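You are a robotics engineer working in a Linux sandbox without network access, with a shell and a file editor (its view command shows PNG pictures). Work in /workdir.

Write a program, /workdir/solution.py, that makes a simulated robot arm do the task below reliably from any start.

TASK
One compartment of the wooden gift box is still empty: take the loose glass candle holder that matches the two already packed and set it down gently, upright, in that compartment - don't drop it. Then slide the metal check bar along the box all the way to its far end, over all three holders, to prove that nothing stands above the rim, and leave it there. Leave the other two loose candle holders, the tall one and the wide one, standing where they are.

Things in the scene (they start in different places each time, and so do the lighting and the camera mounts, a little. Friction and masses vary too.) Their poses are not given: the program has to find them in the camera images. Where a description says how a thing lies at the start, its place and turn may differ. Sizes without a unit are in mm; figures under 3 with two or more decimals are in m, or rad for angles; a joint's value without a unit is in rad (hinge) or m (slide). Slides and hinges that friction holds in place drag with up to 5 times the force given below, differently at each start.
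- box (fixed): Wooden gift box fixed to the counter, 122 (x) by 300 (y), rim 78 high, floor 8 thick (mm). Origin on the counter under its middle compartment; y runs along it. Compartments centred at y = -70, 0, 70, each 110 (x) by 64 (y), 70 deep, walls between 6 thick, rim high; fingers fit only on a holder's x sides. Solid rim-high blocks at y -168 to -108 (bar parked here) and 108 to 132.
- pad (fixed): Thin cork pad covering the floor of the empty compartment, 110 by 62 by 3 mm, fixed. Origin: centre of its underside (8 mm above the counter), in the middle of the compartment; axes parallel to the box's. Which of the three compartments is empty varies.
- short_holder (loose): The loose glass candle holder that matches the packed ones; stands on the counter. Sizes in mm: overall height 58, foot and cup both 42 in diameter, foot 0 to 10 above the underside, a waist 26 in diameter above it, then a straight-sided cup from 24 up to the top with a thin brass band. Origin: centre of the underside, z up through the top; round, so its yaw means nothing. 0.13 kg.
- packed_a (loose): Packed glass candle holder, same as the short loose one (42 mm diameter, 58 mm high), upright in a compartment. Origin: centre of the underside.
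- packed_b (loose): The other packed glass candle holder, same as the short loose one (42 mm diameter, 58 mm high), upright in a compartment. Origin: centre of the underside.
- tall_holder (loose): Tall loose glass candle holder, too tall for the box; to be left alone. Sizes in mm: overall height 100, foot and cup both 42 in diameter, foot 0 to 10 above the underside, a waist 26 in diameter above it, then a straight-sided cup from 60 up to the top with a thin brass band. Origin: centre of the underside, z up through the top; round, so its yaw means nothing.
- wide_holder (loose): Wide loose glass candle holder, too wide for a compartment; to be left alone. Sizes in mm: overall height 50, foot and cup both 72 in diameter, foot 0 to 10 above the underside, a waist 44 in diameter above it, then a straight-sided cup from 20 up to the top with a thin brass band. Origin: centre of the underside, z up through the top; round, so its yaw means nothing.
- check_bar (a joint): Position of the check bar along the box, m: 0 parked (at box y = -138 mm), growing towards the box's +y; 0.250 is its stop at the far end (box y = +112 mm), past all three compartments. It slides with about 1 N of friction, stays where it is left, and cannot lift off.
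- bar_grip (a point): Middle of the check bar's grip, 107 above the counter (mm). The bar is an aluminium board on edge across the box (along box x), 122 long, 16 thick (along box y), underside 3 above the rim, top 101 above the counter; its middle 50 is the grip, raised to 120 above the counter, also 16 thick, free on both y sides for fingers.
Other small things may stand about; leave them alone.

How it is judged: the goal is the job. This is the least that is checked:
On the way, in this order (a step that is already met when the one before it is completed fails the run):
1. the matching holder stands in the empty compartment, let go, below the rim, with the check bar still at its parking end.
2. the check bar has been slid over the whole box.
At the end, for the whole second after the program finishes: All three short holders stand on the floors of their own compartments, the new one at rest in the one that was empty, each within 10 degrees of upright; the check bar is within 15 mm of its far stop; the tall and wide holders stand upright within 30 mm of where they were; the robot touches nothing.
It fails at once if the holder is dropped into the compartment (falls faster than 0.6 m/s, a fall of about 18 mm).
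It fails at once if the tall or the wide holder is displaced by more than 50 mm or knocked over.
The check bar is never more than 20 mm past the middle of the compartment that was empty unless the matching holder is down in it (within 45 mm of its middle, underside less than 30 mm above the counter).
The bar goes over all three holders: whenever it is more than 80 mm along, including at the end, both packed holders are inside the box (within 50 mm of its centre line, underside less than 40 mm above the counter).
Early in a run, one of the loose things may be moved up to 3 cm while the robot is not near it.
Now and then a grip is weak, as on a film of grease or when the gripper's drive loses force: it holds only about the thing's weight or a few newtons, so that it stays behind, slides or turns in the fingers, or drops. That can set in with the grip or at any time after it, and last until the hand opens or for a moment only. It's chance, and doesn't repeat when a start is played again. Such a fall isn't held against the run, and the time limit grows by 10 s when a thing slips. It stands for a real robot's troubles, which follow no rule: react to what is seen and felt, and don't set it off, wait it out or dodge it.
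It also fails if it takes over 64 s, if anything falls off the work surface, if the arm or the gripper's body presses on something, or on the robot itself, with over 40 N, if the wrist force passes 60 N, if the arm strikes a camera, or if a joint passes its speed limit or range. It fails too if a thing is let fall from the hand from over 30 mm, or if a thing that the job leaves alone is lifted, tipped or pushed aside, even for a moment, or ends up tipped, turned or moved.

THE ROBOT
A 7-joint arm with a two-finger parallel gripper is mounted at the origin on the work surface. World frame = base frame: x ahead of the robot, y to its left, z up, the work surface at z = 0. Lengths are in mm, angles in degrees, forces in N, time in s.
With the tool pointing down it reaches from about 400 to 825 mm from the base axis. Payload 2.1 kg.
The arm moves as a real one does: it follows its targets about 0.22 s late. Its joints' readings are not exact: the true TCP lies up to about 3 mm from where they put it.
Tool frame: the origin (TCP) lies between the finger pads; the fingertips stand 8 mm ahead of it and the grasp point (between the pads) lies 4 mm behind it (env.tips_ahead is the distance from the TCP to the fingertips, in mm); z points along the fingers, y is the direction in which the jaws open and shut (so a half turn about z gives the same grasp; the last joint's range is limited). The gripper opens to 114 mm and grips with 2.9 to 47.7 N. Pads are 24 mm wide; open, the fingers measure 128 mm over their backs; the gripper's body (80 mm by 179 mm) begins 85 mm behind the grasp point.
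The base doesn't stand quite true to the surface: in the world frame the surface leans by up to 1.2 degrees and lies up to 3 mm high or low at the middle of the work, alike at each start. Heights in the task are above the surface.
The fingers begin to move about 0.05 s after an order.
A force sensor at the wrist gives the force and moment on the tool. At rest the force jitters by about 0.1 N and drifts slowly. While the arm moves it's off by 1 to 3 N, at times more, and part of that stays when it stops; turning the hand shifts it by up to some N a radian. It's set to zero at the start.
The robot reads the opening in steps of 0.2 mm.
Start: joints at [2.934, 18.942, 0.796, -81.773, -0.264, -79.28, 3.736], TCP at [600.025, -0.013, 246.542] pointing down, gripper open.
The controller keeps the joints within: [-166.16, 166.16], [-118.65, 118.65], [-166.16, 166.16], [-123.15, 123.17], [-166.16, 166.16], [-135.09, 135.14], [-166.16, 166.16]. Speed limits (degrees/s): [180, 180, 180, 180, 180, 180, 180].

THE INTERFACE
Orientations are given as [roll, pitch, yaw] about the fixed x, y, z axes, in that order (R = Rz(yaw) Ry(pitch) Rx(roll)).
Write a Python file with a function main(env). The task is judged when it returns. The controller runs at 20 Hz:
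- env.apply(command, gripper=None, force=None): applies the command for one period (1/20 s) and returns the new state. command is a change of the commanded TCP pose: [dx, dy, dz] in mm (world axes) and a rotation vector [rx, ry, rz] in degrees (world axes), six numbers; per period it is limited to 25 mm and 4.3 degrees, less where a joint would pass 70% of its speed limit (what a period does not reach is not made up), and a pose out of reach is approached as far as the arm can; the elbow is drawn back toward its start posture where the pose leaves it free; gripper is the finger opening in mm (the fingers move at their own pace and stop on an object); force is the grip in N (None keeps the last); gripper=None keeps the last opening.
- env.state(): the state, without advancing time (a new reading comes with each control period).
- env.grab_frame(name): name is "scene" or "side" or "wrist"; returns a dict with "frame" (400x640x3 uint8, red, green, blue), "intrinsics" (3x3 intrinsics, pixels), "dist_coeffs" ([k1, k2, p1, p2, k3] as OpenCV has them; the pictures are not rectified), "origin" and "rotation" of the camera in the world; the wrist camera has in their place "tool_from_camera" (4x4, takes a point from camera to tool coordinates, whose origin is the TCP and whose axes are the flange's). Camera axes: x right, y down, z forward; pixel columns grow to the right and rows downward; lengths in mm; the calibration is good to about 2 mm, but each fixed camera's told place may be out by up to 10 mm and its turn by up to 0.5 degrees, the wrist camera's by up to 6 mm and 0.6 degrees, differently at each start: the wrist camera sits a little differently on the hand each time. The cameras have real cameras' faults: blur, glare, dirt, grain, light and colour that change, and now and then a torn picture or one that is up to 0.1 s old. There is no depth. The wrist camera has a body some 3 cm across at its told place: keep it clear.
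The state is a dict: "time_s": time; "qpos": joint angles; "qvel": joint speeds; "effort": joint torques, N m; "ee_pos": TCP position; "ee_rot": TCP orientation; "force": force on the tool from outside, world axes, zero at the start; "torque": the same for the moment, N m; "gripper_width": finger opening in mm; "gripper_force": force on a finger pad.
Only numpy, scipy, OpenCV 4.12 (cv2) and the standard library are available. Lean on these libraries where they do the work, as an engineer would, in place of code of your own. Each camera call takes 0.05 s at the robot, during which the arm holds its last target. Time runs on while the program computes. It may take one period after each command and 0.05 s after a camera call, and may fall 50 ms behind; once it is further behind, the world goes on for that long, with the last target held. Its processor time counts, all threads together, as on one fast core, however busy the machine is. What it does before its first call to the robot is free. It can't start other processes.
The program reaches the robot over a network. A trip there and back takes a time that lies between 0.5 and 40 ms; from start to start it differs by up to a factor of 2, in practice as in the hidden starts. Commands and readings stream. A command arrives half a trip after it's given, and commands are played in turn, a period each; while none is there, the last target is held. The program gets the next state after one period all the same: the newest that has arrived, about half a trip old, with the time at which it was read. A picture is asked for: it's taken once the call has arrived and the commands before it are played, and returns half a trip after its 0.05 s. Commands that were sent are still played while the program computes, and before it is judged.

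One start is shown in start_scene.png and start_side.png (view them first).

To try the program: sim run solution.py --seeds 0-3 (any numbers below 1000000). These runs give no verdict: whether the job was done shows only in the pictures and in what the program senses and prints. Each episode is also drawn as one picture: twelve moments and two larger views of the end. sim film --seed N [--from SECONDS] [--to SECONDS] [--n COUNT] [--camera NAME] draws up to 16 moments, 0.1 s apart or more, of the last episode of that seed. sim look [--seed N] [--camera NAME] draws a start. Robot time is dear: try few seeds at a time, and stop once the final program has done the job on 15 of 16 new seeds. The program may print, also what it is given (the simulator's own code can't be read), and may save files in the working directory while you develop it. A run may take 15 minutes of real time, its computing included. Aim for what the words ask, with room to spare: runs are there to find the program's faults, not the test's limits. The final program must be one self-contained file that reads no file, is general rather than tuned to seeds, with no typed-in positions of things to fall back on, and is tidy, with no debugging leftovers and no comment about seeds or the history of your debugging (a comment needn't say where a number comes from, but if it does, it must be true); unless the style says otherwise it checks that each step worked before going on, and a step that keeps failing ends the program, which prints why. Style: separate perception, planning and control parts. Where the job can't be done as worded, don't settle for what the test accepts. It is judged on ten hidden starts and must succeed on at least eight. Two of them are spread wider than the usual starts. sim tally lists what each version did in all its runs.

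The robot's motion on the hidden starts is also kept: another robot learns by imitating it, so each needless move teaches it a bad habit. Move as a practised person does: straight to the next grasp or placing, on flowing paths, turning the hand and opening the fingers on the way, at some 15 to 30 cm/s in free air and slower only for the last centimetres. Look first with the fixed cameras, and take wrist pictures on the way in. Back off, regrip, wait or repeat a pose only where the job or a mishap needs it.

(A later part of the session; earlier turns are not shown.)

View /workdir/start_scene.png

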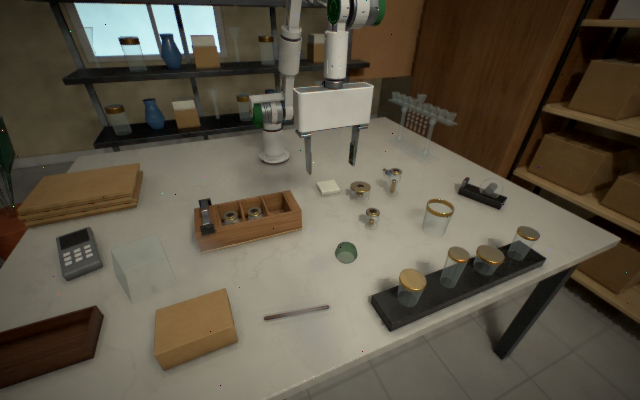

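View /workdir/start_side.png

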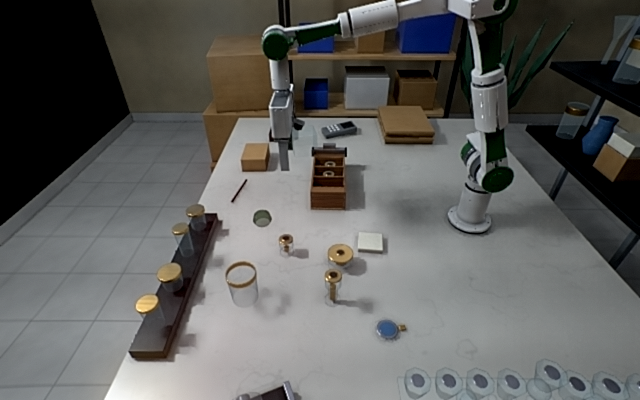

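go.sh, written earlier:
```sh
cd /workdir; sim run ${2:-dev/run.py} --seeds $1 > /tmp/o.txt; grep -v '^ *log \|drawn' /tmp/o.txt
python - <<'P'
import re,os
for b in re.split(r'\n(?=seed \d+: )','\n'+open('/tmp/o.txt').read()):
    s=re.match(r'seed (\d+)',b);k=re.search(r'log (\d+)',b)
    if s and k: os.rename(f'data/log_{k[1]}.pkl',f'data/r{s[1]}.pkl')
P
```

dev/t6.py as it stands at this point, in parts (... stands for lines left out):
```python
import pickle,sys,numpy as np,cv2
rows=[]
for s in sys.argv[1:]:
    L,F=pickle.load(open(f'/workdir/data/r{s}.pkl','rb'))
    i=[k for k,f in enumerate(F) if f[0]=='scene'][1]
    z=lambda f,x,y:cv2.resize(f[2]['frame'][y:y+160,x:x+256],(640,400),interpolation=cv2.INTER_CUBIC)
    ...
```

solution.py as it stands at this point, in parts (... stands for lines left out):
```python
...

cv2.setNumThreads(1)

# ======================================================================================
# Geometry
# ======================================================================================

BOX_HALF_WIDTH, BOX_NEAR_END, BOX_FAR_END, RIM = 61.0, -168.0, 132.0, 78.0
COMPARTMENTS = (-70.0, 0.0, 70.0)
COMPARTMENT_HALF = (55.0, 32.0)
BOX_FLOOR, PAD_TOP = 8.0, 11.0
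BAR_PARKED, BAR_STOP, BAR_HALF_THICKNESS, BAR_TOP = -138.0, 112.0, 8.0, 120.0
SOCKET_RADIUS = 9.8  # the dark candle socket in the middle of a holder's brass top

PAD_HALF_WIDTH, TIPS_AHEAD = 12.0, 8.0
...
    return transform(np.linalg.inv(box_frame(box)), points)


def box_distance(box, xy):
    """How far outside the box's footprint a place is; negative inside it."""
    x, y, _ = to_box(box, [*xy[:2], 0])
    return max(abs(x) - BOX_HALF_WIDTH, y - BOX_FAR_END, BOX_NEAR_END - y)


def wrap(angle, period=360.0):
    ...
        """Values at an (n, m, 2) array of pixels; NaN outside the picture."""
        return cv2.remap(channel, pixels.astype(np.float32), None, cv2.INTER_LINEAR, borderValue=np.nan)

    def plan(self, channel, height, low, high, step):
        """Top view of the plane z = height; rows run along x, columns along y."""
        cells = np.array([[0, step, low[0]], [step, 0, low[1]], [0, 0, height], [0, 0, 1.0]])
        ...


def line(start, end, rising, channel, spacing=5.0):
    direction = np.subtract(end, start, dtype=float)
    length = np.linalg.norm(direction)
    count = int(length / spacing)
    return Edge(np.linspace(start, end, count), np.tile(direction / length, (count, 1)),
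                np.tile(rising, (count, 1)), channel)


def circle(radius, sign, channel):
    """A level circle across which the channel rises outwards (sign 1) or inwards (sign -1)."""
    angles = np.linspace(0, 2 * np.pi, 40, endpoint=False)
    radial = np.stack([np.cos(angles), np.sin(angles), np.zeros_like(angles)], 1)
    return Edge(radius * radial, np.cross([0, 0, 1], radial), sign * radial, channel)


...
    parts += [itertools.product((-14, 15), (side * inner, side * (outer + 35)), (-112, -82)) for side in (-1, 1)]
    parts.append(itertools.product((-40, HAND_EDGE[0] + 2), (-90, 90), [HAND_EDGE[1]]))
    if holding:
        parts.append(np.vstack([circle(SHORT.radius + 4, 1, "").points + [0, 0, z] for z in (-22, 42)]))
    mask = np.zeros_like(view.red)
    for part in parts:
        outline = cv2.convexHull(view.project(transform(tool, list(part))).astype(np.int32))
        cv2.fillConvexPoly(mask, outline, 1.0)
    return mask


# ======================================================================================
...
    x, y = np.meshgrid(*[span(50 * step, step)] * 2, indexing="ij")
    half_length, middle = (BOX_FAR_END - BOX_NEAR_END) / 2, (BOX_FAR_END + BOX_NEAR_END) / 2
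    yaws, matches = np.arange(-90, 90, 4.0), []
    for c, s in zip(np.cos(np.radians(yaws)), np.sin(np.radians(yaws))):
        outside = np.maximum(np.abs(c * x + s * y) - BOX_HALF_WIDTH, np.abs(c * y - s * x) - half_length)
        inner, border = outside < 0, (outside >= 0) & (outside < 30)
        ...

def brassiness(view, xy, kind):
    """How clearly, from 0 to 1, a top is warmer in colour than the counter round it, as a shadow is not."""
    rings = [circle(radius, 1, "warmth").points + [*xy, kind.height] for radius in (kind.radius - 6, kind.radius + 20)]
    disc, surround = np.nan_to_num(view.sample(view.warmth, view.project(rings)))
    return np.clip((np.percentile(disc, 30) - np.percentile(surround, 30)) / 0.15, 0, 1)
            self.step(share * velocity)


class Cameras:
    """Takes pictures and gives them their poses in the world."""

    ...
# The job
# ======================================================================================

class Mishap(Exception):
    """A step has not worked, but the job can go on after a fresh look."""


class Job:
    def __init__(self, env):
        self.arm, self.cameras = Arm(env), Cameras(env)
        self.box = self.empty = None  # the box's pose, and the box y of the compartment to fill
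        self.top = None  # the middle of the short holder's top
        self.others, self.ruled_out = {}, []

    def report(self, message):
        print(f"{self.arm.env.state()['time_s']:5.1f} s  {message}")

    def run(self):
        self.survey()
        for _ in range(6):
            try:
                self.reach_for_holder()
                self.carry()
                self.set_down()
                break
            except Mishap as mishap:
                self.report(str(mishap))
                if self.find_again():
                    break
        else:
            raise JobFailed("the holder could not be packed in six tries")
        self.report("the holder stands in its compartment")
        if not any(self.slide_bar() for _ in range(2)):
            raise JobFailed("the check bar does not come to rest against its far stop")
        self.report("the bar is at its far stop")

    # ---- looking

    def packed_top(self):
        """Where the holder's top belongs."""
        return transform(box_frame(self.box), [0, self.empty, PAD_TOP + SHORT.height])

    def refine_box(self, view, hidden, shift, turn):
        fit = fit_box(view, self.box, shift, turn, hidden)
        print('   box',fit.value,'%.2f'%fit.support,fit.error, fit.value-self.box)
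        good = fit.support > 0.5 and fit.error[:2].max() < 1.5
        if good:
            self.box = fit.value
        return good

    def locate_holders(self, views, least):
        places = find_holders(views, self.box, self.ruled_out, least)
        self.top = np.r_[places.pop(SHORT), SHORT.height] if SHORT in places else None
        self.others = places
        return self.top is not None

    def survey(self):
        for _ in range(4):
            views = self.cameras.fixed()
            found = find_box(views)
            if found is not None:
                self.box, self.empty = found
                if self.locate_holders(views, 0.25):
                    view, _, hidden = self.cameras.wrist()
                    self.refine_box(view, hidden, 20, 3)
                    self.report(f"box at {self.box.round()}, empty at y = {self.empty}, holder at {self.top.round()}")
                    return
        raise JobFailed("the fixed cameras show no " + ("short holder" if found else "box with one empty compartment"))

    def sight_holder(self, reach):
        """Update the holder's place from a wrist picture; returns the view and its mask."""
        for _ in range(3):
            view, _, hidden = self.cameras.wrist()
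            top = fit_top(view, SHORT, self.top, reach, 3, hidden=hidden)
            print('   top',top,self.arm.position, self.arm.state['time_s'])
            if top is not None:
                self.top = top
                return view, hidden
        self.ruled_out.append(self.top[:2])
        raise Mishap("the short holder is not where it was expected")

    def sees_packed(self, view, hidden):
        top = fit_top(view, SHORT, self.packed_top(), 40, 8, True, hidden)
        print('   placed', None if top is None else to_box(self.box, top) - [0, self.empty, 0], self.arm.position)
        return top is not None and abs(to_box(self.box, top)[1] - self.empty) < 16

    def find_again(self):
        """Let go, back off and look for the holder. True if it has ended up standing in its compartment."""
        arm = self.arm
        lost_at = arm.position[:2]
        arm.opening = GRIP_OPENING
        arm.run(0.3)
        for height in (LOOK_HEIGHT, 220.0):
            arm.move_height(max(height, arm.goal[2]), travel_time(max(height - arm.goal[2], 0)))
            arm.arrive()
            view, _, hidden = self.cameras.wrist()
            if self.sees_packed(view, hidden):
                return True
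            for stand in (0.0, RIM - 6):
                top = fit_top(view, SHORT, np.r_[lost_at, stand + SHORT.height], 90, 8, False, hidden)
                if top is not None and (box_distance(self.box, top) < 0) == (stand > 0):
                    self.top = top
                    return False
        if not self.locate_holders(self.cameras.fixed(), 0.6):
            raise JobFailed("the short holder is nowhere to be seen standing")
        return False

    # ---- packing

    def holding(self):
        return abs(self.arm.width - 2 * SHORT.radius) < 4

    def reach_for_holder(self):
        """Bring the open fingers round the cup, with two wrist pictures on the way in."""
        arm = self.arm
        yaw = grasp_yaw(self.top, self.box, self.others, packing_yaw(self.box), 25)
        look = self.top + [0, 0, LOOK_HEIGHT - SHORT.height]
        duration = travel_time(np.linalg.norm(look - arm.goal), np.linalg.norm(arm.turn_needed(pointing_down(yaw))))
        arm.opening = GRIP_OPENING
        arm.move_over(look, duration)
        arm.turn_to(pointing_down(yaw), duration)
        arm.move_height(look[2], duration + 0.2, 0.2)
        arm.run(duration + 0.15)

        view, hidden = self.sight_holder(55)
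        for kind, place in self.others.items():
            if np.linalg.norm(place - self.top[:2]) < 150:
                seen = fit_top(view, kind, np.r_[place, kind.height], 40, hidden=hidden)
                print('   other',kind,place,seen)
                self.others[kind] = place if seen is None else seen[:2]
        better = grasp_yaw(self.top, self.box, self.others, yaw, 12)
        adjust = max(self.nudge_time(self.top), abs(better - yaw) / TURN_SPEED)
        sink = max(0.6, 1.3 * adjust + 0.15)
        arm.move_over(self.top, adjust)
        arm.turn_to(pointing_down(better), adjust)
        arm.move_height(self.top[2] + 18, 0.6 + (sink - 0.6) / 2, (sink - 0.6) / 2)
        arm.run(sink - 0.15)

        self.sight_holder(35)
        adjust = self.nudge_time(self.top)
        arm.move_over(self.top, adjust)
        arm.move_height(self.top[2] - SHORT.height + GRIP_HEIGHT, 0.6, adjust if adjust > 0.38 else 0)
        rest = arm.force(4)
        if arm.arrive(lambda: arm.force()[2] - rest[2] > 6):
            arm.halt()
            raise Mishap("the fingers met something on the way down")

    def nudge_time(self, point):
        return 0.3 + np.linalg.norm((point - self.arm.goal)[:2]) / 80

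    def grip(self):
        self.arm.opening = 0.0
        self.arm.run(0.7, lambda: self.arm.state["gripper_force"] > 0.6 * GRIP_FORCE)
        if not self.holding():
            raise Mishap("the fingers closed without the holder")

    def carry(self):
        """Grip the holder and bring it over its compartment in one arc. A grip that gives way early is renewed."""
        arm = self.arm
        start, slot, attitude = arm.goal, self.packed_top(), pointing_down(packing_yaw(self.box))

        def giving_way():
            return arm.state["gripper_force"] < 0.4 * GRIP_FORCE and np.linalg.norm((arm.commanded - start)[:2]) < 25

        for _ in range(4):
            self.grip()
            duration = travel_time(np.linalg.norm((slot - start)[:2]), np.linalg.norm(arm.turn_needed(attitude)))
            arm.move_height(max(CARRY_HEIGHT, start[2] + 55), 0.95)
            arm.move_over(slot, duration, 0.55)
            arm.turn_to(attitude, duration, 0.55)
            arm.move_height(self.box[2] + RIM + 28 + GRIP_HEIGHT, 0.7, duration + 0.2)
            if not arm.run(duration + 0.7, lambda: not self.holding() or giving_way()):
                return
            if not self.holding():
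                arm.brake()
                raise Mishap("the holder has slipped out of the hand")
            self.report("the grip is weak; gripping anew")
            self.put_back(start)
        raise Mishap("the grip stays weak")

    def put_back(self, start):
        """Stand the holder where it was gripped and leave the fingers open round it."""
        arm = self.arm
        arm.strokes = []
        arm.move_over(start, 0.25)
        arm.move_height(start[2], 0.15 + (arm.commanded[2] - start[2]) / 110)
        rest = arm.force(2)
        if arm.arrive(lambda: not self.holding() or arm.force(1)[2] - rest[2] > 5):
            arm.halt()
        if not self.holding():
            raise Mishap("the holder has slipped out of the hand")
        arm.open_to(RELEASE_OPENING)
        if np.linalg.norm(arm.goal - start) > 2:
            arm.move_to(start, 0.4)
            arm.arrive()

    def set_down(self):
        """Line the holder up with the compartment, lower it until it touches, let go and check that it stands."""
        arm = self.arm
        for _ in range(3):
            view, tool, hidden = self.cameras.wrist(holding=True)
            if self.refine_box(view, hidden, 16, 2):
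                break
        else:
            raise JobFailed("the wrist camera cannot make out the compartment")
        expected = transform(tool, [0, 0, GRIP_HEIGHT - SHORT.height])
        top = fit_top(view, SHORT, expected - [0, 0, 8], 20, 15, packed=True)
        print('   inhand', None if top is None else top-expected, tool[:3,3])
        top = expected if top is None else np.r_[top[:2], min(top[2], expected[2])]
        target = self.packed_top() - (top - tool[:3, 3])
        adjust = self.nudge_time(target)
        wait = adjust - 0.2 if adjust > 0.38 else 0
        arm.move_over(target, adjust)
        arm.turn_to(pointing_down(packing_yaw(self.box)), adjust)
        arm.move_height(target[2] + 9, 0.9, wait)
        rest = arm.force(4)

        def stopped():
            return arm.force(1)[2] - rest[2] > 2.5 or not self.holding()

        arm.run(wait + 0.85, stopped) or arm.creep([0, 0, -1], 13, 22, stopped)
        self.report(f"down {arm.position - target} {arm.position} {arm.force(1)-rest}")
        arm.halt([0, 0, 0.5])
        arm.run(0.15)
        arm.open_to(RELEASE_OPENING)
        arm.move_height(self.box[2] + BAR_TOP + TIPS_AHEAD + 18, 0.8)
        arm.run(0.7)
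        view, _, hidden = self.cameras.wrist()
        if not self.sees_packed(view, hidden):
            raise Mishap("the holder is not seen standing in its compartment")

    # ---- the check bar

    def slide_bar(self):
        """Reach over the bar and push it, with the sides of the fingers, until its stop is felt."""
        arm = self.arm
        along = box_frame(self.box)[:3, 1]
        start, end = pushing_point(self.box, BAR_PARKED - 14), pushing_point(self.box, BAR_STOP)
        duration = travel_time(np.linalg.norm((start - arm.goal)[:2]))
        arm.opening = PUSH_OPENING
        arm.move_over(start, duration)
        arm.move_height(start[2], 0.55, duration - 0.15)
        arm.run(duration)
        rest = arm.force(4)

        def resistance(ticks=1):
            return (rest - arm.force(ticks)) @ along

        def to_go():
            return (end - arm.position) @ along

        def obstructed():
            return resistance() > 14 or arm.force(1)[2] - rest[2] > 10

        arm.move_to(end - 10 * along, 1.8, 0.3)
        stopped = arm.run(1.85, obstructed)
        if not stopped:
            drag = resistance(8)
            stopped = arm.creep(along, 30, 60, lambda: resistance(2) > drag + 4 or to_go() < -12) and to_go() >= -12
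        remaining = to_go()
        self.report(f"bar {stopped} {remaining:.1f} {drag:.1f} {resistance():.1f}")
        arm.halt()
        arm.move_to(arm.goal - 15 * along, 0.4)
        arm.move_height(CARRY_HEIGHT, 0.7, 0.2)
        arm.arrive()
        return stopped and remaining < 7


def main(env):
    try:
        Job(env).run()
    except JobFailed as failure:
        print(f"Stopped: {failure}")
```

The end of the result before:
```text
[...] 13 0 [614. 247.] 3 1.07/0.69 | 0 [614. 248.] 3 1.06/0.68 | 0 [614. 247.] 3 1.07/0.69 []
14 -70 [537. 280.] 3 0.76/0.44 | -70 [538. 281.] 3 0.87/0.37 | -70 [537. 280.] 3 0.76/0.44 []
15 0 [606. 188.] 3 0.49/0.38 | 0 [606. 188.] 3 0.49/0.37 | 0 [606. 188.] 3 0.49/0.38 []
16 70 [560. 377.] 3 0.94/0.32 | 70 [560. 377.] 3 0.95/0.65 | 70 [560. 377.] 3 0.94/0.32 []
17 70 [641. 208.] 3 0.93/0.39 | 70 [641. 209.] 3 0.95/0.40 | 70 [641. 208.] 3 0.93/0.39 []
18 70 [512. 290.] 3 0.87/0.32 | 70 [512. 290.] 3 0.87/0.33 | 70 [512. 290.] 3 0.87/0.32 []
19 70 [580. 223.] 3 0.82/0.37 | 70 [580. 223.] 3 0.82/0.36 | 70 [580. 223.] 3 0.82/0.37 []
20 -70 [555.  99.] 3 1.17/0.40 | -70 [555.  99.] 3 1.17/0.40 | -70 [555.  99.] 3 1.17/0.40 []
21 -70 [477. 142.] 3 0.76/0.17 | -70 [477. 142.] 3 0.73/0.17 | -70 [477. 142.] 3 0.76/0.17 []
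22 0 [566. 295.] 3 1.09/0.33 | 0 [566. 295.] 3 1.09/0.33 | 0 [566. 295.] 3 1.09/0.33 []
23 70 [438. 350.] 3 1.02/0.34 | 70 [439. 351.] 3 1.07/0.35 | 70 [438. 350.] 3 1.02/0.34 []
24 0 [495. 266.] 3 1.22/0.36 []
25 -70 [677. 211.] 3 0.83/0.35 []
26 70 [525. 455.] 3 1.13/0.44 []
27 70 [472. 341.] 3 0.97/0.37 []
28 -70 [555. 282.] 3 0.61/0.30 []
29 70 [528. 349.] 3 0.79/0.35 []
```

```bash
cd /workdir; python - <<'E'
s=open('solution.py').read()
def rep(a,b):
    global s
    assert s.count(a)==1,a
    s=s.replace(a,b)
rep('''# ======================================================================================
# Planning
''','''def find_lying(view, hidden, near, reach, box, others):
    """The short holder on its side, in a wrist picture from above: (middle of its top, heading from foot to top).

    Only its brass shows well: the top, edge on, and the stem some way off. None if not seen.
    """
    step, low, high = 2.0, near[:2] - reach, near[:2] + reach
    brass = np.clip((view.warmth - np.median(view.warmth[hidden == 0]) - 0.08) / 0.15, 0, 1) * (hidden == 0)
    plan = view.plan(np.pad(brass[1:-1, 1:-1], 1), SHORT.radius, low, high, step)
    x, y = np.meshgrid(*[span(66, step)] * 2, indexing="ij")
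    headings, matches = np.arange(-180, 180, 6.0), []
    for c, s in zip(np.cos(np.radians(headings)), np.sin(np.radians(headings))):
        depth, aside = -(c * x + s * y), np.abs(c * y - s * x)
        parts = ((np.abs(depth) < 2) & (aside < 19), (np.abs(depth - STEM_DEPTH) < 7) & (aside < 5),
                 (depth > 16) & (depth < 60) & (aside > 10) & (aside < 22), (np.abs(depth) < 12) & (np.abs(aside - 28) < 4))
        top, stem, glass, beside = (cv2.filter2D(plan, -1, part / part.sum()) for part in parts)
        matches.append((top + stem + np.minimum(top, stem)) / 3 - glass - beside)
    for vote, xy in peaks(np.max(matches, axis=0), low, step, 0.55):
        if box_distance(box, xy) > 0 and all(np.linalg.norm(xy - p) > kind.radius + 10 for kind, p in others.items()):
            fits = np.array([match[tuple(np.rint((xy - low) / step).astype(int))] for match in matches])
            heading = np.angle(np.maximum(fits - 0.8 * vote, 0) @ np.exp(1j * np.radians(headings)), deg=True)
            print('   lying',vote,xy,heading)
            return np.r_[xy, SHORT.radius], heading
    return None


# ======================================================================================
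# Planning
''')
rep('''SOCKET_RADIUS =''','''STEM_DEPTH = 41.0  # of the middle of the short holder's brass stem, under its top
SOCKET_RADIUS =''')
open('solution.py','w').write(s)
E
cat > dev/t9.py <<'E'
import sys;sys.path.insert(0,'/workdir')
from solution import *
import pickle,glob,time
np.set_printoptions(precision=0,suppress=True,linewidth=200)
for p in sorted(glob.glob('/workdir/data/drop*.pkl'))+[f'/workdir/data/r{s}.pkl' for s in (2,6,14,18,28,4)]:
    L,F=pickle.load(open(p,'rb'));V=[View.fixed(f[2]) for f in F[:2]];box,e=find_box(V);H=find_holders(V,box,[],.25);H.pop(SHORT);m=calibrate_mount(F[2][2],113.6);print(p)
    for n,b,f,a in F[2:]:
        if n=='wrist' and b['gripper_width']>55:
            tool=pose_matrix(b['ee_pos'],from_rpy(b['ee_rot']));v=View(f,tool@m);t=time.process_time()
            r=find_lying(v,hand_mask(v,tool,b['gripper_width']),b['ee_pos'],260,box,H)
            if r: print(b['time_s'],b['ee_pos'],time.process_time()-t)
E
OMP_NUM_THREADS=1 python dev/t9.py
```

```text
/workdir/data/drop10.pkl
   lying 0.9479469656944275 [434. 110.] 150.24908125383052
8.3 [576. -42. 158.] 0.6593482740000001
   lying 0.9774612784385681 [434. 112.] 147.49073871739395
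9.2833 [576. -42. 218.] 0.6768269809999996
   lying 0.5881365537643433 [924. 371.] 4.687203295849227
26.375 [674. 567. 201.] 0.6504267800000001
   lying 0.6569621562957764 [504. 314.] -65.58184516875346
28.8333 [418. 406. 124.] 0.6538512020000002
   lying 0.5932692289352417 [503. 314.] -65.96849183584624
28.9167 [417. 404. 121.] 0.6522116809999989
   lying 0.5885629057884216 [503. 313.] -65.80451866264073
28.9917 [417. 403. 118.] 0.6704314780000011
   lying 0.5567097067832947 [502. 310.] -67.4102503174815
29.975 [416. 402. 113.] 0.6673713769999985
   lying 0.6528875827789307 [492. 327.] -85.47784770201531
31.05 [418. 401. 203.] 0.6731827380000013
   lying 0.9841523766517639 [643. 180.] -50.61727896685529
32.9333 [543. 314. 142.] 0.6501709800000022
   lying 0.7013112902641296 [784. 363.] -166.98400997088262
33.0167 [544. 313. 133.] 0.6714815590000001
   lying 0.6653184294700623 [696. 330.] -117.9226585203036
33.0917 [544. 312. 127.] 0.6665513569999995
   lying 0.6988593339920044 [701. 338.] -125.07118439152374
34.075 [543. 312. 113.] 0.6635804749999998
   lying 0.8789191246032715 [436. 110.] 146.0254035674396
35.1583 [544. 310. 203.] 0.6444462380000004
/workdir/data/drop13.pkl
   lying 0.8236781358718872 [402. 413.] 163.73281428907373
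2.8667 [614. 247. 148.] 0.6561868520000012
   lying 0.7684142589569092 [510. 102.] -174.0
8.75 [580. -60. 217.] 0.6552573620000004
   lying 0.7568670511245728 [ 599. -281.] 0.4054916647028482
10.9 [ 583. -277.  150.] 0.6704391980000004
   lying 0.7506347298622131 [ 606. -284.] -0.0016013857760784917
10.9917 [ 584. -280.  144.] 0.6695221269999969
   lying 0.7667239904403687 [ 598. -282.] 0.04952554023564491
11.075 [ 584. -280.  139.] 0.6741125980000007
   lying 0.7789191603660583 [ 606. -284.] 0.31693155124947503
12.0667 [ 582. -280.  128.] 0.6617573040000018
   lying 0.6064304709434509 [ 520. -272.] 172.38371073989674
13.1667 [ 582. -280.  216.] 0.6557732720000011
/workdir/data/drop8.pkl
   lying 0.8461241722106934 [381. 187.] -146.8887546361235
3.2 [595. 251. 143.] 0.6391286559999969
   lying 0.9142754077911377 [361. 169.] -138.78737499612282
3.7917 [601. 253. 112.] 0.6541539010000008
   lying 0.6626505851745605 [ 810. -325.] 24.0
8.8333 [ 554. -229.  158.] 0.6438579769999961
   lying 0.6485757827758789 [ 804. -372.] 22.643156547328225
9.8333 [ 554. -230.  218.] 0.6518360410000028
   lying 0.8172475099563599 [404. 184.] -119.99999999999999
13.2167 [536. 274. 134.] 0.6546347709999978
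   lying 0.85423743724823 [402. 183.] -121.52993937297961
13.3083 [536. 275. 132.] 0.6644163039999995
   lying 0.863092303276062 [402. 183.] -121.61964063731698
13.4 [536. 275. 130.] 0.6391833560000038
   lying 0.8635184168815613 [404. 182.] -119.99999999999999
14.3917 [536. 276. 128.] 0.6404719670000034
/workdir/data/drop9.pkl
   lying 0.696265459060669 [451. 248.] -107.97041378894495
0.8083 [599.   2. 244.] 0.6913114259999986
   lying 0.6944497227668762 [493. 172.] 67.22437015826782
3.15 [521. 298. 142.] 0.7017096699999996
   lying 0.7030178308486938 [732. 363.] 106.41500904969973
3.7917 [532. 301. 112.] 0.695797148000004
   lying 0.7247686386108398 [ 718. -295.] 90.0
19.4 [ 458. -263.  109.] 0.688207675000001
/workdir/data/r2.pkl
   lying 0.8119829297065735 [445. 256.] 126.0
0.7833 [599.   2. 244.] 0.6724545980000016
   lying 0.7020899653434753 [705. 323.] 51.339325034991504
3.575 [515. 449. 136.] 0.6935997370000067
/workdir/data/r6.pkl
   lying 0.5844573974609375 [ 408. -371.] 50.15156420504433
11.3667 [ 442. -271.  107.] 0.6679709269999989
/workdir/data/r14.pkl
   lying 0.9781029224395752 [605. 258.] 108.36416806189756
0.8417 [599.   2. 244.] 0.6462409680000007
   lying 0.6433242559432983 [537. 119.] 24.313586876768028
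3.125 [537. 281. 143.] 0.643497877999998
   lying 0.7549946308135986 [736. 378.] 126.91730762131098
3.6667 [538. 280. 113.] 0.656191862
/workdir/data/r18.pkl
   lying 0.7556247115135193 [ 409. -134.] -167.37533181683506
0.8083 [599.   2. 244.] 0.6403054860000026
   lying 0.7366542220115662 [512. 319.] -97.72484029077025
2.8917 [512. 289. 145.] 0.6351191940000049
   lying 0.7457244396209717 [513. 323.] -97.43616652567592
3.525 [513. 303. 112.] 0.6233674500000035
/workdir/data/r28.pkl
   lying 0.7140633463859558 [479. -74.] 65.45829839801391
0.8333 [599.   2. 244.] 0.6142638849999997
   lying 0.7553606629371643 [795. 386.] 90.0
7.2917 [535. 314. 151.] 0.6173630969999948
   lying 0.7733777761459351 [795. 317.] 156.0
7.8417 [541. 311. 116.] 0.6085279939999992
   lying 0.6656776666641235 [ 610. -106.] 96.00000000000001
16.6333 [ 526. -204.  111.] 0.614532025999992
/workdir/data/r4.pkl
   lying 0.7296444773674011 [548. -22.] 0.6545545829223938
3.3333 [526.  96. 113.] 0.6616196140000028
   lying 0.7200133204460144 [549. -21.] -0.4284466302757948
7.525 [523.  97. 114.] 0.6545979020000061
   lying 0.724675714969635 [553. -23.] -0.7284355026476919
11.7 [517.  97. 113.] 0.6402398759999954
```

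```bash
cd /workdir; python - <<'E'
s=open('solution.py').read()
def rep(a,b):
    global s
    assert s.count(a)==1,a
    s=s.replace(a,b)
rep('''    mask = np.zeros_like(view.red)
    for part in parts:
        outline = cv2.convexHull(view.project(transform(tool, list(part))).astype(np.int32))
        cv2.fillConvexPoly(mask, outline, 1.0)
    return mask
''','''    return view.silhouettes([transform(tool, list(part)) for part in parts])
''')
rep('''        parts.append(np.vstack([circle(SHORT.radius + 4, 1, "").points + [0, 0, z] for z in (-22, 42)]))
''','''        parts.append(cylinder([0, 0], SHORT.radius + 4, -22, 42))
''')
rep('''    def plan(self''','''    def silhouettes(self, bodies):
        """A mask of the pixels that convex bodies, each given as points, cover."""
        mask = np.zeros_like(self.red)
        for body in bodies:
            pixels = np.clip(self.project(body), -5000, 5000).astype(np.int32)
            cv2.fillConvexPoly(mask, cv2.convexHull(pixels), 1.0)
        return mask

    def plan(self''')
rep('''def wrap(''','''def ring(radius, count=40):
    angles = np.linspace(0, 2 * np.pi, count, endpoint=False)
    return radius * np.stack([np.cos(angles), np.sin(angles), np.zeros(count)], 1)


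def cylinder(xy, radius, low, high):
    return np.vstack([ring(radius) + [*xy, z] for z in (low, high)])


def direction(heading):
    return np.array([np.cos(np.radians(heading)), np.sin(np.radians(heading)), 0.0])


def wrap(''')
rep('''    angles = np.linspace(0, 2 * np.pi, 40, endpoint=False)
    radial = np.stack([np.cos(angles), np.sin(angles), np.zeros_like(angles)], 1)
    return Edge(''','''    radial = ring(1.0)
    return Edge(''')
rep('circle(radius, 1, "warmth").points +','ring(radius) +')
rep('''    direction = np.subtract(end, start, dtype=float)
    length = np.linalg.norm(direction)
    count = int(length / spacing)
    return Edge(np.linspace(start, end, count), np.tile(direction / length, (count, 1)),
                np.tile(rising, (count, 1)), channel)''','''    run = np.subtract(end, start, dtype=float)
    length = np.linalg.norm(run)
    count = int(length / spacing)
    return Edge(np.linspace(start, end, count), np.tile(run / length, (count, 1)), np.tile(rising, (count, 1)), channel)''')
rep('''    for c, s in zip(np.cos(np.radians(yaws)), np.sin(np.radians(yaws))):''','''    for c, s, _ in map(direction, yaws):''')
a=s.index('def find_lying')
s=s[:a]+'''def find_lying(view, hidden, near, reach, box, others):
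    """The short holder on its side, in a wrist picture from above: (middle of its top, heading from foot to top).

    Only its brass shows well: the top, edge on, and the stem some way off. None if not seen.
    """
    corners = itertools.product((-BOX_HALF_WIDTH - 3, BOX_HALF_WIDTH + 3), (BOX_NEAR_END, BOX_FAR_END + 3), (0, RIM))
    known = [cylinder(xy, kind.radius + 6, 0, kind.height) for kind, xy in others.items()]
    free = hidden + view.silhouettes(known + [transform(box_frame(box), list(corners))]) == 0
    brass = np.clip((view.warmth - np.median(view.warmth[free]) - 0.08) / 0.15, 0, 1) * free
    step, low = 2.0, near[:2] - reach
    plan = view.plan(np.pad(brass[1:-1, 1:-1], 1), SHORT.radius, low, near[:2] + reach, step)
    x, y = np.meshgrid(*[span(66, step)] * 2, indexing="ij")
    headings, matches = np.arange(-180, 180, 9.0), []
    for c, s, _ in map(direction, headings):
        depth, aside = -(c * x + s * y), np.abs(c * y - s * x)
        zones = ((np.abs(depth) < 2) & (aside < 19),
                 (np.abs(depth - STEM_DEPTH) < 7) & (aside < 5),
                 (np.abs(depth - 38) < 22) & (np.abs(aside - 16) < 6),
                 (np.abs(depth) < 12) & (np.abs(aside - 28) < 4))
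        top, stem, glass, beside = (cv2.filter2D(plan, -1, zone / zone.sum()) for zone in zones)
        matches.append((top + stem + np.minimum(top, stem)) / 3 - glass - beside)
    found = peaks(np.max(matches, axis=0), low, step, 0.6)
    print('   lying',found[:2])
    if not found or found[0][0] < 0.78:
        return None
    vote, xy = found[0]
    fits = np.array([match[tuple(np.rint((xy - low) / step).astype(int))] for match in matches])
    heading = np.angle(np.maximum(fits - 0.8 * vote, 0) @ np.exp(1j * np.radians(headings)), deg=True)
    return np.r_[xy, SHORT.radius], heading


# ======================================================================================
# Planning
# ======================================================================================

GRIP_HEIGHT = 38.0  # of the TCP above the holder's underside: the pads lie on the cup
LOOK_HEIGHT = 128.0  # of the TCP: the fingertips clear the things that stand round the holder
CARRY_HEIGHT = 158.0  # of the TCP: so does the holder in the hand
SEARCH_HEIGHT = 220.0  # of the TCP, for a wide wrist picture
PUSH_HEIGHT = 104.0  # of the TCP: the fingertips are between the rim and the top of the bar's board
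GRIP_OPENING, RELEASE_OPENING, PUSH_OPENING = 66.0, 60.0, 14.0
GRIP_FORCE = 20.0
TRAVEL_SPEED, TURN_SPEED = 200.0, 48.0  # means over a long stroke
RIGHTING_LEAN = 45.0  # the hand swings from this lean to the opposite one to stand a fallen holder up


def attitude(yaw, lean=0.0):
    """The hand pointing down, turned by yaw and leaning towards its own x."""
    return from_rpy([180, lean, yaw])


def travel_time(distance, turn=0.0):
    return max(0.35 + 0.9 * distance / TRAVEL_SPEED, distance / TRAVEL_SPEED, abs(turn) / TURN_SPEED)


def nudge_time(offset):
    """The time for a small sideways correction."""
    return 0.3 + np.linalg.norm(offset[:2]) / 80


def packing_yaw(box):
    """The hand's yaw with the jaws across the box, within the last joint's range."""
    yaw = wrap(box[3] + 90)
    return yaw if abs(yaw) < 135 else wrap(yaw + 180)


def clearance(tcp, yaw, lean, box, others):
    """The least gap between the open hand and the box or the other holders."""
    back = GRIP_OPENING / 2 + FINGER_BACK[1]
    fingers = itertools.product(span(PAD_HALF_WIDTH, 6.0), (-back, back), (TIPS_AHEAD, -25, -60))
    body = itertools.product((-45, 0, 45), span(90, 30.0), (-89, -120, -160))
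    points = transform(pose_matrix(tcp, attitude(yaw, lean)), [*fingers, *body, (93, 0, -160)])
    gaps = [np.maximum(box_distance(box, points), points[:, 2] - RIM),
            np.maximum(box_distance(box, points, BAR_PARKED + 20), points[:, 2] - BAR_TOP)]
    gaps += [np.maximum(np.linalg.norm(points[:, :2] - xy, axis=1) - kind.radius, points[:, 2] - kind.height)
             for kind, xy in others.items()]
    return np.min(gaps)


def grasp_point(top):
    return top + [0, 0, GRIP_HEIGHT - SHORT.height]


def grasp_yaw(top, box, others, preferred, room):
    """The yaw nearest the preferred one that leaves the hand this much room, or else the most."""
    def merit(yaw):
        return min(clearance(grasp_point(top), yaw, 0, box, others), room) - 0.03 * abs(yaw - preferred)

    if clearance(grasp_point(top), preferred, 0, box, others) >= room:
        return preferred
    return max((yaw for yaw in preferred + span(90, 10.0) if abs(yaw) < 135), key=merit)


def lying_grasp(top, heading):
    """The TCP and the yaw for gripping the cup of a holder that lies with this heading."""
    tcp = top - (SHORT.height - GRIP_HEIGHT) * direction(heading)
    bearing = np.degrees(np.arctan2(tcp[1], tcp[0]))
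    return tcp, bearing + wrap(heading - bearing, 180)


def righting_lean(yaw, heading):
    """The lean that puts the hand over the top end of a lying holder."""
    return np.copysign(RIGHTING_LEAN, direction(yaw) @ direction(heading))


def righting_room(tcp, heading, box, others):
    """The hand's clearance while standing up a holder gripped at tcp; negative where the wrist can't lean so."""
    if abs(direction(heading) @ tcp) > 0.6 * np.linalg.norm(tcp[:2]):
        return -1.0
    return min(clearance([*tcp[:2], z], heading, lean, box, others)
               for z, lean in ((SHORT.radius, RIGHTING_LEAN), (GRIP_HEIGHT, -RIGHTING_LEAN)))


def righting_place(tcp, yaw, heading, spare, box, others):
    """Where to lay a fallen holder, here or at the spare place, and by how much to turn it, for standing it up."""
    def merit(option):
        place, turn = option
        room = min(righting_room(place, heading + turn, box, others),
                   clearance(place, yaw + turn, 0, box, others), 25)
        return room - 0.02 * abs(turn) - 0.02 * np.linalg.norm(place - tcp)

    turns = [turn for turn in span(180, 15.0) if abs(yaw + turn) < 135]
    return max(itertools.product((tcp, np.r_[spare[:2], tcp[2]]), turns), key=merit)


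def pushing_point(box, bar_y):
    """Where the TCP is when the sides of the fingers touch the back of the bar at box y = bar_y."""
    return transform(box_frame(box), [0, bar_y - BAR_HALF_THICKNESS - PAD_HALF_WIDTH, PUSH_HEIGHT])


# ======================================================================================
# Control
# ======================================================================================

PERIOD, LAG = 0.05, 0.22
DOWN = np.array([0.0, 0.0, -1.0])


@dataclass
class Stroke:
    """A smooth change of the commanded (x, y, z, yaw, lean). Strokes that overlap add up to one flowing path."""
    change: np.ndarray
    ticks: int
    tick: int  # negative until the stroke begins

    def share(self, tick):
        phase = np.clip(tick / self.ticks, 0, 1)
        minimum_jerk, cosine = phase ** 3 * (10 - 15 * phase + 6 * phase ** 2), (1 - np.cos(np.pi * phase)) / 2
        return (minimum_jerk + cosine) / 2

    def advance(self):
        self.tick += 1
        return self.change * (self.share(self.tick) - self.share(self.tick - 1))

    def rest(self):
        return self.change * (1 - self.share(self.tick))


class Arm:
    """Plays strokes to the robot and keeps track of the commanded pose."""

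    def __init__(self, env):
        self.env, self.state = env, env.state()
        at_start = np.linalg.norm(self.position - START_TCP) < 6  # the first reading is off while the arm settles
        self.commanded = np.r_[START_TCP if at_start else self.position, self.state["ee_rot"][2], 0.0]
        self.strokes, self.opening, self.forces = [], None, [np.zeros(3)]

    @property
    def position(self):
        return np.array(self.state["ee_pos"], float)

    @property
    def width(self):
        return self.state["gripper_width"]

    @property
    def pad_force(self):
        return self.state["gripper_force"]

    @property
    def final(self):
        """The (x, y, z, yaw, lean) that the strokes end in."""
        return sum((stroke.rest() for stroke in self.strokes), self.commanded)

    @property
    def goal(self):
        return self.final[:3]

    def force(self, ticks=1):
        return np.mean(self.forces[-ticks:], axis=0)

    def move(self, duration, delay=0.0, xy=None, z=None, yaw=None, lean=None):
        """Add a stroke that brings the given parts of the pose to new values."""
        wanted = [*((None, None) if xy is None else xy[:2]), z, yaw, lean]
        change = [0.0 if new is None else new - old for new, old in zip(wanted, self.final)]
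        self.strokes.append(Stroke(np.array(change), max(round(duration / PERIOD), 1), -round(delay / PERIOD)))

    def step(self, extra=(0, 0, 0)):
        change = sum((stroke.advance() for stroke in self.strokes), np.r_[extra, 0.0, 0.0])
        self.strokes = [stroke for stroke in self.strokes if stroke.tick < stroke.ticks]
        turn = attitude(*(self.commanded + change)[3:]) * attitude(*self.commanded[3:]).inv()
        self.commanded = self.commanded + change
        command = np.r_[change[:3], turn.as_rotvec(degrees=True)]
        self.state = self.env.apply(command, gripper=self.opening, force=GRIP_FORCE)
        self.forces.append(np.array(self.state["force"], float))

    def run(self, duration, until=None, velocity=(0, 0, 0)):
        """Play the strokes, with a steady velocity added, for a time. Returns True as soon as until() holds."""
        for _ in range(round(duration / PERIOD)):
            self.step(np.multiply(velocity, PERIOD))
            if until is not None and until():
                return True
        return False

    def arrive(self, until=None):
        """Play the strokes out and let the arm catch up. Returns True as soon as until() holds."""
        ticks = max((stroke.ticks - stroke.tick for stroke in self.strokes), default=0)
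        return self.run((ticks + 1) * PERIOD + LAG, until)

    def cancel(self):
        self.strokes = []

    def halt(self, lift=0.0):
        """Drop the strokes and take the command back to where the arm is, so that it stops pressing."""
        self.cancel()
        self.move(np.linalg.norm(self.position - self.goal) / 200, xy=self.position, z=self.position[2] + lift)

    def brake(self):
        """Drop the strokes and come smoothly to rest along the present course."""
        change = sum((stroke.advance()[:3] for stroke in self.strokes), np.zeros(3))
        self.cancel()
        for share in np.linspace(0.8, 0.2, 4):
            self.step(share * change)

    def open_to(self, opening):
        self.opening = opening
        self.run(0.6, lambda: self.width > opening - 9)


'''+s[s.index('class Cameras:'):s.index('class Mishap')]+'''class Mishap(Exception):
    """A step has not worked, but the job can go on after a fresh look."""


class NotThere(Mishap):
    """The wrist camera does not confirm what the fixed cameras took for the short holder."""


class Job:
    def __init__(self, env):
        self.env, self.arm, self.cameras = env, Arm(env), Cameras(env)
        self.box = self.empty = None  # the box's pose, and the box y of the compartment to fill
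        self.box_seen_close = False
        self.top = None  # the middle of the short holder's top
        self.heading = None  # from its foot to its top, while it lies on its side
        self.first_stand = None  # where it stood when it was first gripped
        self.others, self.ruled_out = {}, []

    def report(self, message):
        print(f"{self.env.state()['time_s']:5.1f} s  {message}")

    def run(self):
        self.survey()
        self.pack()
        self.report("the holder stands in its compartment")
        if not any(self.slide_bar() for _ in range(2)):
            raise JobFailed("the check bar does not come to rest against its far stop")
        self.report("the bar is at its far stop")

    def pack(self):
        for _ in range(6):
            try:
                if self.heading is not None:
                    self.stand_up()
                self.reach_for_holder()
                self.carry()
                self.set_down()
                return
            except NotThere as mishap:
                self.report(mishap)
                self.ruled_out.append(self.top[:2])
                self.look_from_afar(0.25)
            except Mishap as mishap:
                self.report(mishap)
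                if self.find_again():
                    return
        raise JobFailed("the holder could not be packed in six tries")

    # ---- Looking

    def packed_top(self):
        """Where the holder's top belongs."""
        return transform(box_frame(self.box), [0, self.empty, PAD_TOP + SHORT.height])

    def refine_box(self, view, hidden, shift, turn):
        fit = fit_box(view, self.box, shift, turn, hidden)
        print('   box',fit.value,'%.2f'%fit.support,fit.error, fit.value-self.box)
        good = fit.support > 0.48 and fit.error[:2].max() < 1.5
        if good:
            self.box, self.box_seen_close = fit.value, True
        return good

    def locate_holders(self, views, least):
        places = find_holders(views, self.box, self.ruled_out, least)
        if SHORT not in places:
            return False
        self.top, self.heading = np.r_[places.pop(SHORT), SHORT.height], None
        self.others.update(places)
        return True

    def survey(self):
        for _ in range(4):
            views = self.cameras.fixed()
            found = find_box(views)
            if found is not None:
                self.box, self.empty = found
                if self.locate_holders(views, 0.2):
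                    view, _, hidden = self.cameras.wrist()
                    self.refine_box(view, hidden, 20, 3)
                    self.report(f"box at {self.box.round()}, empty at y = {self.empty}, holder at {self.top.round()}")
                    return
        raise JobFailed("the fixed cameras show no " + ("short holder" if found else "box with one empty compartment"))

    def look_from_afar(self, least):
        if not any(self.locate_holders(self.cameras.fixed(), least) for _ in range(2)):
            raise JobFailed("the short holder is not to be seen anywhere that it could be gripped")

    def sight_holder(self, reach):
        """Update the standing holder's place from a wrist picture; returns the view and its mask."""
        for _ in range(3):
            view, _, hidden = self.cameras.wrist()
            top = fit_top(view, SHORT, self.top, reach, 3, hidden=hidden)
            print('   top',top,self.arm.position, self.arm.state['time_s'])
            if top is not None:
                self.top = top
                return view, hidden
        raise NotThere("the short holder is not where it was expected")

    def sight_others(self, view, hidden, reach):
        for kind, place in self.others.items():
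            if np.linalg.norm(place - self.arm.position[:2]) < reach:
                top = fit_top(view, kind, np.r_[place, kind.height], 40, hidden=hidden)
                self.others[kind] = place if top is None else top[:2]

    def sees_packed(self, view, hidden):
        top = fit_top(view, SHORT, self.packed_top(), 40, 8, packed=True, hidden=hidden)
        print('   placed', None if top is None else to_box(self.box, top) - [0, self.empty, 0], self.arm.position)
        return top is not None and abs(to_box(self.box, top)[1] - self.empty) < 16

    def find_again(self):
        """Let go, back off and look for the holder. True if it has ended up standing in its compartment."""
        arm = self.arm
        lost_at = arm.position
        arm.brake()
        arm.open_to(GRIP_OPENING)
        for height in (LOOK_HEIGHT, SEARCH_HEIGHT) if lost_at[2] < LOOK_HEIGHT else (SEARCH_HEIGHT,):
            height = max(height, arm.goal[2])
            duration = travel_time(np.linalg.norm([*lost_at[:2], height] - arm.goal), arm.final[4])
            arm.move(duration, xy=lost_at, z=height)
            arm.move(duration, duration / 2, lean=0.0)
            arm.arrive()
            view, _, hidden = self.cameras.wrist()
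            if self.sees_packed(view, hidden):
                return True
            for stand in (0.0, RIM - 6):  # on the counter; on the rim or on a packed holder
                top = fit_top(view, SHORT, np.r_[lost_at[:2], stand + SHORT.height], 130, 6, stand > 0, hidden)
                if top is not None and (box_distance(self.box, top) < 0) == (stand > 0):
                    self.top, self.heading = top, None
                    return False
            self.sight_others(view, hidden, 250)
            lying = find_lying(view, hidden, lost_at, 220, self.box, self.others)
            if lying is not None:
                self.top, self.heading = lying
                return False
        self.look_from_afar(0.6)
        return False

    # ---- Handling the holder

    def holding(self):
        return abs(self.arm.width - 2 * SHORT.radius) < 4

    def check_holding(self):
        if not self.holding():
            raise Mishap("the holder has slipped out of the hand")

    def descend(self):
        """Play out a move down with open fingers, giving up if they meet something."""
        arm = self.arm
        rest = arm.force(4)
        if arm.arrive(lambda: arm.force(2)[2] - rest[2] > 6):
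            arm.halt()
            arm.arrive()
            raise Mishap("the fingers met something on the way down")

    def grip(self):
        self.arm.opening = 0.0
        self.arm.run(0.7, lambda: self.arm.pad_force > 0.6 * GRIP_FORCE)
        if not self.holding():
            raise Mishap("the fingers closed without the holder")

    def touch_down(self, z, duration, delay=0.0):
        """Lower the TCP towards z, the last millimetres slowly, until the holder is felt to rest."""
        arm = self.arm
        rest = arm.force(4)

        def stopped():
            return arm.force()[2] - rest[2] > 2.5 or not self.holding()

        arm.move(duration, delay, z=z + 9)
        if not arm.run(delay + duration - PERIOD, stopped):
            arm.run(1.6, stopped, 13 * DOWN)
        self.report(f"down {arm.position[2]-z:.1f} {arm.position} {arm.force(1)-rest}")
        arm.halt(lift=0.5)
        arm.run(0.15)

    def reach_for_holder(self):
        """Bring the open fingers round the cup, with two wrist pictures on the way in."""
        arm = self.arm
        yaw = grasp_yaw(self.top, self.box, self.others, packing_yaw(self.box), 20)
        look = self.top + [0, 0, LOOK_HEIGHT - SHORT.height]
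        duration = travel_time(np.linalg.norm(look - arm.goal), yaw - arm.final[3])
        arm.opening = GRIP_OPENING
        arm.move(duration, xy=look, yaw=yaw)
        arm.move(duration + 0.2, 0.2, z=look[2])
        arm.run(duration + 0.15)

        self.sight_others(*self.sight_holder(55), 130)
        better = grasp_yaw(self.top, self.box, self.others, yaw, 12)
        adjust = max(nudge_time(self.top - arm.goal), abs(better - yaw) / TURN_SPEED)
        spare = max(1.3 * adjust - 0.45, 0)  # lets a larger correction die out before the next picture
        arm.move(adjust, xy=self.top, yaw=better)
        arm.move(0.6 + spare / 2, spare / 2, z=self.top[2] + 18)
        arm.run(0.45 + spare)

        self.sight_holder(35)
        adjust = nudge_time(self.top - arm.goal)
        arm.move(adjust, xy=self.top)
        arm.move(0.6, adjust if adjust > 0.38 else 0, z=grasp_point(self.top)[2])
        self.descend()
        if self.first_stand is None:
            self.first_stand = self.top

    def carry(self):
        """Grip the holder and bring it over its compartment in one arc. A grip that gives way early is renewed."""
        arm = self.arm
        start, slot, yaw = arm.goal, self.packed_top(), packing_yaw(self.box)

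        def trouble():
            near_start = np.linalg.norm(arm.commanded[:2] - start[:2]) < 25
            return not self.holding() or (near_start and arm.pad_force < 0.4 * GRIP_FORCE)

        for _ in range(4):
            self.grip()
            duration = travel_time(np.linalg.norm((slot - start)[:2]), yaw - arm.final[3])
            arm.move(0.95, z=max(CARRY_HEIGHT, start[2] + 55))
            arm.move(duration, 0.55, xy=slot, yaw=yaw)
            arm.move(0.7, duration + 0.2, z=self.box[2] + RIM + 28 + GRIP_HEIGHT)
            if not arm.run(duration + 0.7, trouble):
                return
            self.check_holding()
            self.report("the grip is weak; gripping anew")
            self.put_back(start)
        raise Mishap("the grip stays weak")

    def put_back(self, start):
        """Stand the holder where it was gripped and leave the fingers open round it."""
        arm = self.arm
        rest = arm.force(2)
        arm.cancel()
        arm.move(0.25, xy=start)
        arm.move(0.15 + (arm.goal[2] - start[2]) / 110, z=start[2])
        if arm.arrive(lambda: not self.holding() or arm.force()[2] - rest[2] > 5):
            arm.halt()
        self.check_holding()
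        arm.open_to(RELEASE_OPENING)
        if np.linalg.norm(arm.goal - start) > 2:
            arm.move(0.4, xy=start, z=start[2])
            self.descend()

    def line_up(self):
        """The TCP position that puts the holder, as it sits in the hand, on the middle of the compartment's floor."""
        for _ in range(3):
            view, tool, hidden = self.cameras.wrist(holding=True)
            if self.refine_box(view, hidden, 16, 2):
                break
        if not self.box_seen_close:
            raise JobFailed("the wrist camera cannot make out the compartment")
        gripped = transform(tool, [0, 0, GRIP_HEIGHT - SHORT.height])
        top = fit_top(view, SHORT, gripped + 6 * DOWN, 20, 18, packed=True)
        print('   inhand', None if top is None else top-gripped, tool[:3,3])
        top = gripped if top is None else np.r_[top[:2], min(top[2], gripped[2])]
        return self.packed_top() - (top - tool[:3, 3])

    def set_down(self):
        """Lower the holder into its compartment until it touches, let go, and see that it stands there."""
        arm = self.arm
        above = arm.goal[2]
        for _ in range(3):
            target = self.line_up()
            adjust = nudge_time(target - arm.goal)
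            arm.move(adjust, xy=target, yaw=packing_yaw(self.box))
            self.touch_down(target[2], 0.9, adjust - 0.2 if adjust > 0.38 else 0)
            self.check_holding()
            if arm.position[2] < target[2] + 32:
                break
            self.report("the holder was stopped above the floor; lining up anew")
            arm.move(0.6, z=above)
            arm.arrive()
        else:
            raise JobFailed("the holder does not go down into the compartment")
        arm.open_to(RELEASE_OPENING)
        arm.move(0.8, z=self.box[2] + BAR_TOP + TIPS_AHEAD + 18)
        arm.run(0.7)
        view, _, hidden = self.cameras.wrist()
        if not self.sees_packed(view, hidden):
            raise Mishap("the holder is not seen standing in its compartment")

    # ---- Standing up a holder that has fallen over

    def sight_lying(self):
        """Go over the lying holder and look at it; returns the TCP and the yaw for gripping it."""
        arm = self.arm
        tcp, yaw = lying_grasp(self.top, self.heading)
        arm.move(travel_time(np.linalg.norm([*tcp[:2], CARRY_HEIGHT] - arm.goal), yaw - arm.final[3]),
                 xy=tcp, z=CARRY_HEIGHT, yaw=yaw)
        arm.arrive()
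        view, _, hidden = self.cameras.wrist()
        lying = find_lying(view, hidden, self.top, 90, self.box, self.others)
        if lying is None:
            raise Mishap("the fallen holder is not where it was expected")
        self.top, self.heading = lying
        tcp, better = lying_grasp(self.top, self.heading)
        return tcp, yaw + wrap(better - yaw, 180)

    def lay_for_righting(self, tcp, yaw):
        """Pick the lying holder up from above and lay it so that the hand has room to stand it up."""
        arm = self.arm
        place, turn = righting_place(tcp, yaw, self.heading, self.first_stand, self.box, self.others)
        distance, low = np.linalg.norm(place - tcp), tcp[2] - 4
        print('   lay',tcp,place,turn,righting_room(place, self.heading + turn, self.box, self.others))
        if min(righting_room(place, self.heading + turn, self.box, self.others),
               clearance(tcp, yaw, 0, self.box, self.others) + 5) < 5:
            raise JobFailed("there is no room to stand the fallen holder up")
        arm.move(0.5, xy=tcp, yaw=yaw)
        arm.move(1.3, 0.1, z=low)
        self.descend()
        self.grip()
        lift, duration = 125.0 if distance > 0 else 40.0, travel_time(distance, turn)
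        arm.move(travel_time(lift), z=low + lift)
        arm.move(duration, 0.7 * travel_time(lift), xy=place, yaw=yaw + turn)
        arm.arrive(lambda: not self.holding())
        self.check_holding()
        self.touch_down(low, travel_time(lift))
        arm.open_to(GRIP_OPENING)
        arm.move(0.8, z=LOOK_HEIGHT)
        arm.run(0.7)
        self.heading += turn
        self.top = place + (SHORT.height - GRIP_HEIGHT) * direction(self.heading)

    def stand_up(self):
        """Grip the lying holder with the hand leaning over its top, swing it upright and stand it on the counter."""
        arm = self.arm
        self.report("the holder lies on its side; standing it up")
        tcp, yaw = self.sight_lying()
        if righting_room(tcp, self.heading, self.box, self.others) < 10:
            self.lay_for_righting(tcp, yaw)
            tcp, yaw = self.sight_lying()
        lean = righting_lean(yaw, self.heading)
        arm.move(travel_time(0, lean), xy=tcp, yaw=yaw, lean=lean)
        arm.move(1.4, 0.4, z=tcp[2] + 2)
        self.descend()
        self.grip()
        arm.move(0.6, z=GRIP_HEIGHT + 30)
        arm.move(travel_time(0, 2 * lean), 0.3, lean=-lean)
        arm.arrive(lambda: not self.holding())
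        self.check_holding()
        self.touch_down(GRIP_HEIGHT, 0.5)
        arm.open_to(GRIP_OPENING)
        arm.move(0.9, z=LOOK_HEIGHT + 10)
        arm.move(travel_time(0, lean), 0.6, lean=0.0)
        arm.run(0.9)
        self.top, self.heading = np.r_[tcp[:2], SHORT.height], None
        arm.arrive()

    # ---- The check bar

    def slide_bar(self):
        """Reach over the bar and push it along with the sides of the fingers. True if its stop was felt."""
        arm = self.arm
        along = direction(self.box[3] + 90)
        start, end = pushing_point(self.box, BAR_PARKED - 14), pushing_point(self.box, BAR_STOP)
        duration = travel_time(np.linalg.norm((start - arm.goal)[:2]), packing_yaw(self.box) - arm.final[3])
        sink = travel_time(arm.goal[2] - start[2])
        arm.opening = PUSH_OPENING
        arm.move(duration, xy=start, yaw=packing_yaw(self.box))
        arm.move(sink, duration - 0.15, z=start[2])
        arm.run(duration)
        rest = arm.force(4)

        def resistance(ticks=1):
            return (rest - arm.force(ticks)) @ along

        def to_go():
            return (end - arm.position) @ along

        arm.move(1.8, sink - 0.25, xy=end - 10 * along)
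        stopped = arm.run(sink + 1.3, lambda: resistance() > 14 or arm.force()[2] - rest[2] > 10)
        if not stopped:
            drag = resistance(8)
            stopped = arm.run(2.0, lambda: resistance(2) > drag + 4 or to_go() < -12, 30 * along)
        at_stop = stopped and -12 <= to_go() < 7
        self.report(f"bar {stopped} {to_go():.1f} {resistance():.1f}")
        arm.halt()
        arm.move(0.4, xy=arm.goal - 15 * along)
        arm.move(0.7, 0.2, z=CARRY_HEIGHT)
        arm.arrive()
        return at_stop


def main(env):
    try:
        Job(env).run()
    except JobFailed as failure:
        print(f"Stopped: {failure}")
'''
rep('''def box_distance(box, xy):
    """How far outside the box's footprint a place is; negative inside it."""
    x, y, _ = to_box(box, [*xy[:2], 0])
    return max(abs(x) - BOX_HALF_WIDTH, y - BOX_FAR_END, BOX_NEAR_END - y)
''','''def box_distance(box, places, far_end=BOX_FAR_END):
    """How far places are outside the box's footprint, taken as far as box y = far_end; negative inside it."""
    x, y = from_rpy([0, 0, box[3]]).as_matrix()[:2, :2].T @ (np.asarray(places)[..., :2] - box[:2]).T
    return np.max([np.abs(x) - BOX_HALF_WIDTH, y - far_end, BOX_NEAR_END - y], axis=0)
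''')
open('solution.py','w').write(s)
E
sed -i 's/0<=st0\[.time_s.\]-s.t0-s.dt<0.25/0<=st0["time_s"]-s.t0-s.dt<0.25/' dev/drop.py
bash dev/go.sh 13 dev/drop.py | tee /tmp/p.txt; grep -q Traceback /tmp/p.txt || bash dev/go.sh 10 dev/drop.py
```

```text
seed 13: ran (24.75 s, 0.7 s of it while the program computed)
  peaks (forces smoothed over 0.04 s; joint_speed as a share of its limit): {'wrist_N': 14.32, 'joint_speed': 0.31}
  printed:
       box [ 574.79 -108.05   -0.67   -5.96] 0.95 [0.22 0.21 0.65 0.13] [ 8.96 -1.67 -0.67 -0.24]
      0.9 s  box at [ 575. -108.   -1.   -6.], empty at y = 0.0, holder at [614. 247.  58.]
       top [611.79 221.53  58.31] [614.11 247.23 148.41] 2.85
       top [611.71 221.89  58.  ] [612.18 223.07 107.76] 3.7417
      5.3 s  the grip is weak; gripping anew
    drop after 0.6
      8.3 s  the holder has slipped out of the hand
       placed None [591.5   15.2  219.85]
       top [605.66 105.18  59.84] [605.84 103.08 167.66] 11.7333
       top [605.63 106.03  58.53] [606.28 103.75 115.76] 12.275
       box [ 573.6  -107.5    -1.2    -5.83] 1.00 [0.23 0.16 0.47 0.16] [-1.19  0.55 -0.54  0.13]
       inhand [-0.41 -1.17 -1.01] [ 575.93 -104.78  155.4 ]
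     17.3 s  down 2.3 [ 574.12 -106.32   51.1 ] [-0.07  0.76  2.61]
       placed [ 0.23  0.08 73.9 ] [ 574.43 -106.39  108.07]
     18.5 s  the holder stands in its compartment
     22.3 s  bar True 0.0 8.9
     23.4 s  the bar is at its far stop
1 run
seed 10: ran (23.64 s, 0.67 s of it while the program computed)
  peaks (forces smoothed over 0.04 s; joint_speed as a share of its limit): {'wrist_N': 9.53, 'joint_speed': 0.22}
  printed:
       box [642.86 -69.28  -0.77  -8.54] 0.96 [0.2  0.2  0.58 0.14] [ 4.52 -8.94 -0.77 -0.08]
      0.9 s  box at [643. -69.  -1.  -9.], empty at y = -70.0, holder at [372. 311.  58.]
       top [372.95 301.01  57.57] [373.51 309.82 138.67] 3.1917
       top [372.9  301.16  57.28] [373.14 303.25 107.26] 3.825
    drop after 1.0
      7.3 s  the holder has slipped out of the hand
       placed None [519.29  55.97 219.89]
       top [483.13 119.27  58.72] [483.42 117.37 169.49] 10.6917
       top [483.   119.51  58.85] [483.19 119.6  113.07] 11.225
       box [641.47 -69.31  -0.64  -8.55] 0.96 [0.17 0.19 0.52 0.17] [-1.4  -0.02  0.13 -0.01]
       inhand [-0.06  0.37 -0.03] [ 630.46 -136.22  152.49]
     16.5 s  down 2.9 [ 631.25 -138.95   51.33] [0.17 0.29 3.17]
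       placed [ 0.01 -0.76 80.94] [ 632.27 -139.17  111.17]
     17.7 s  the holder stands in its compartment
     21.2 s  bar True -0.4 7.0
     22.3 s  the bar is at its far stop
1 run
```

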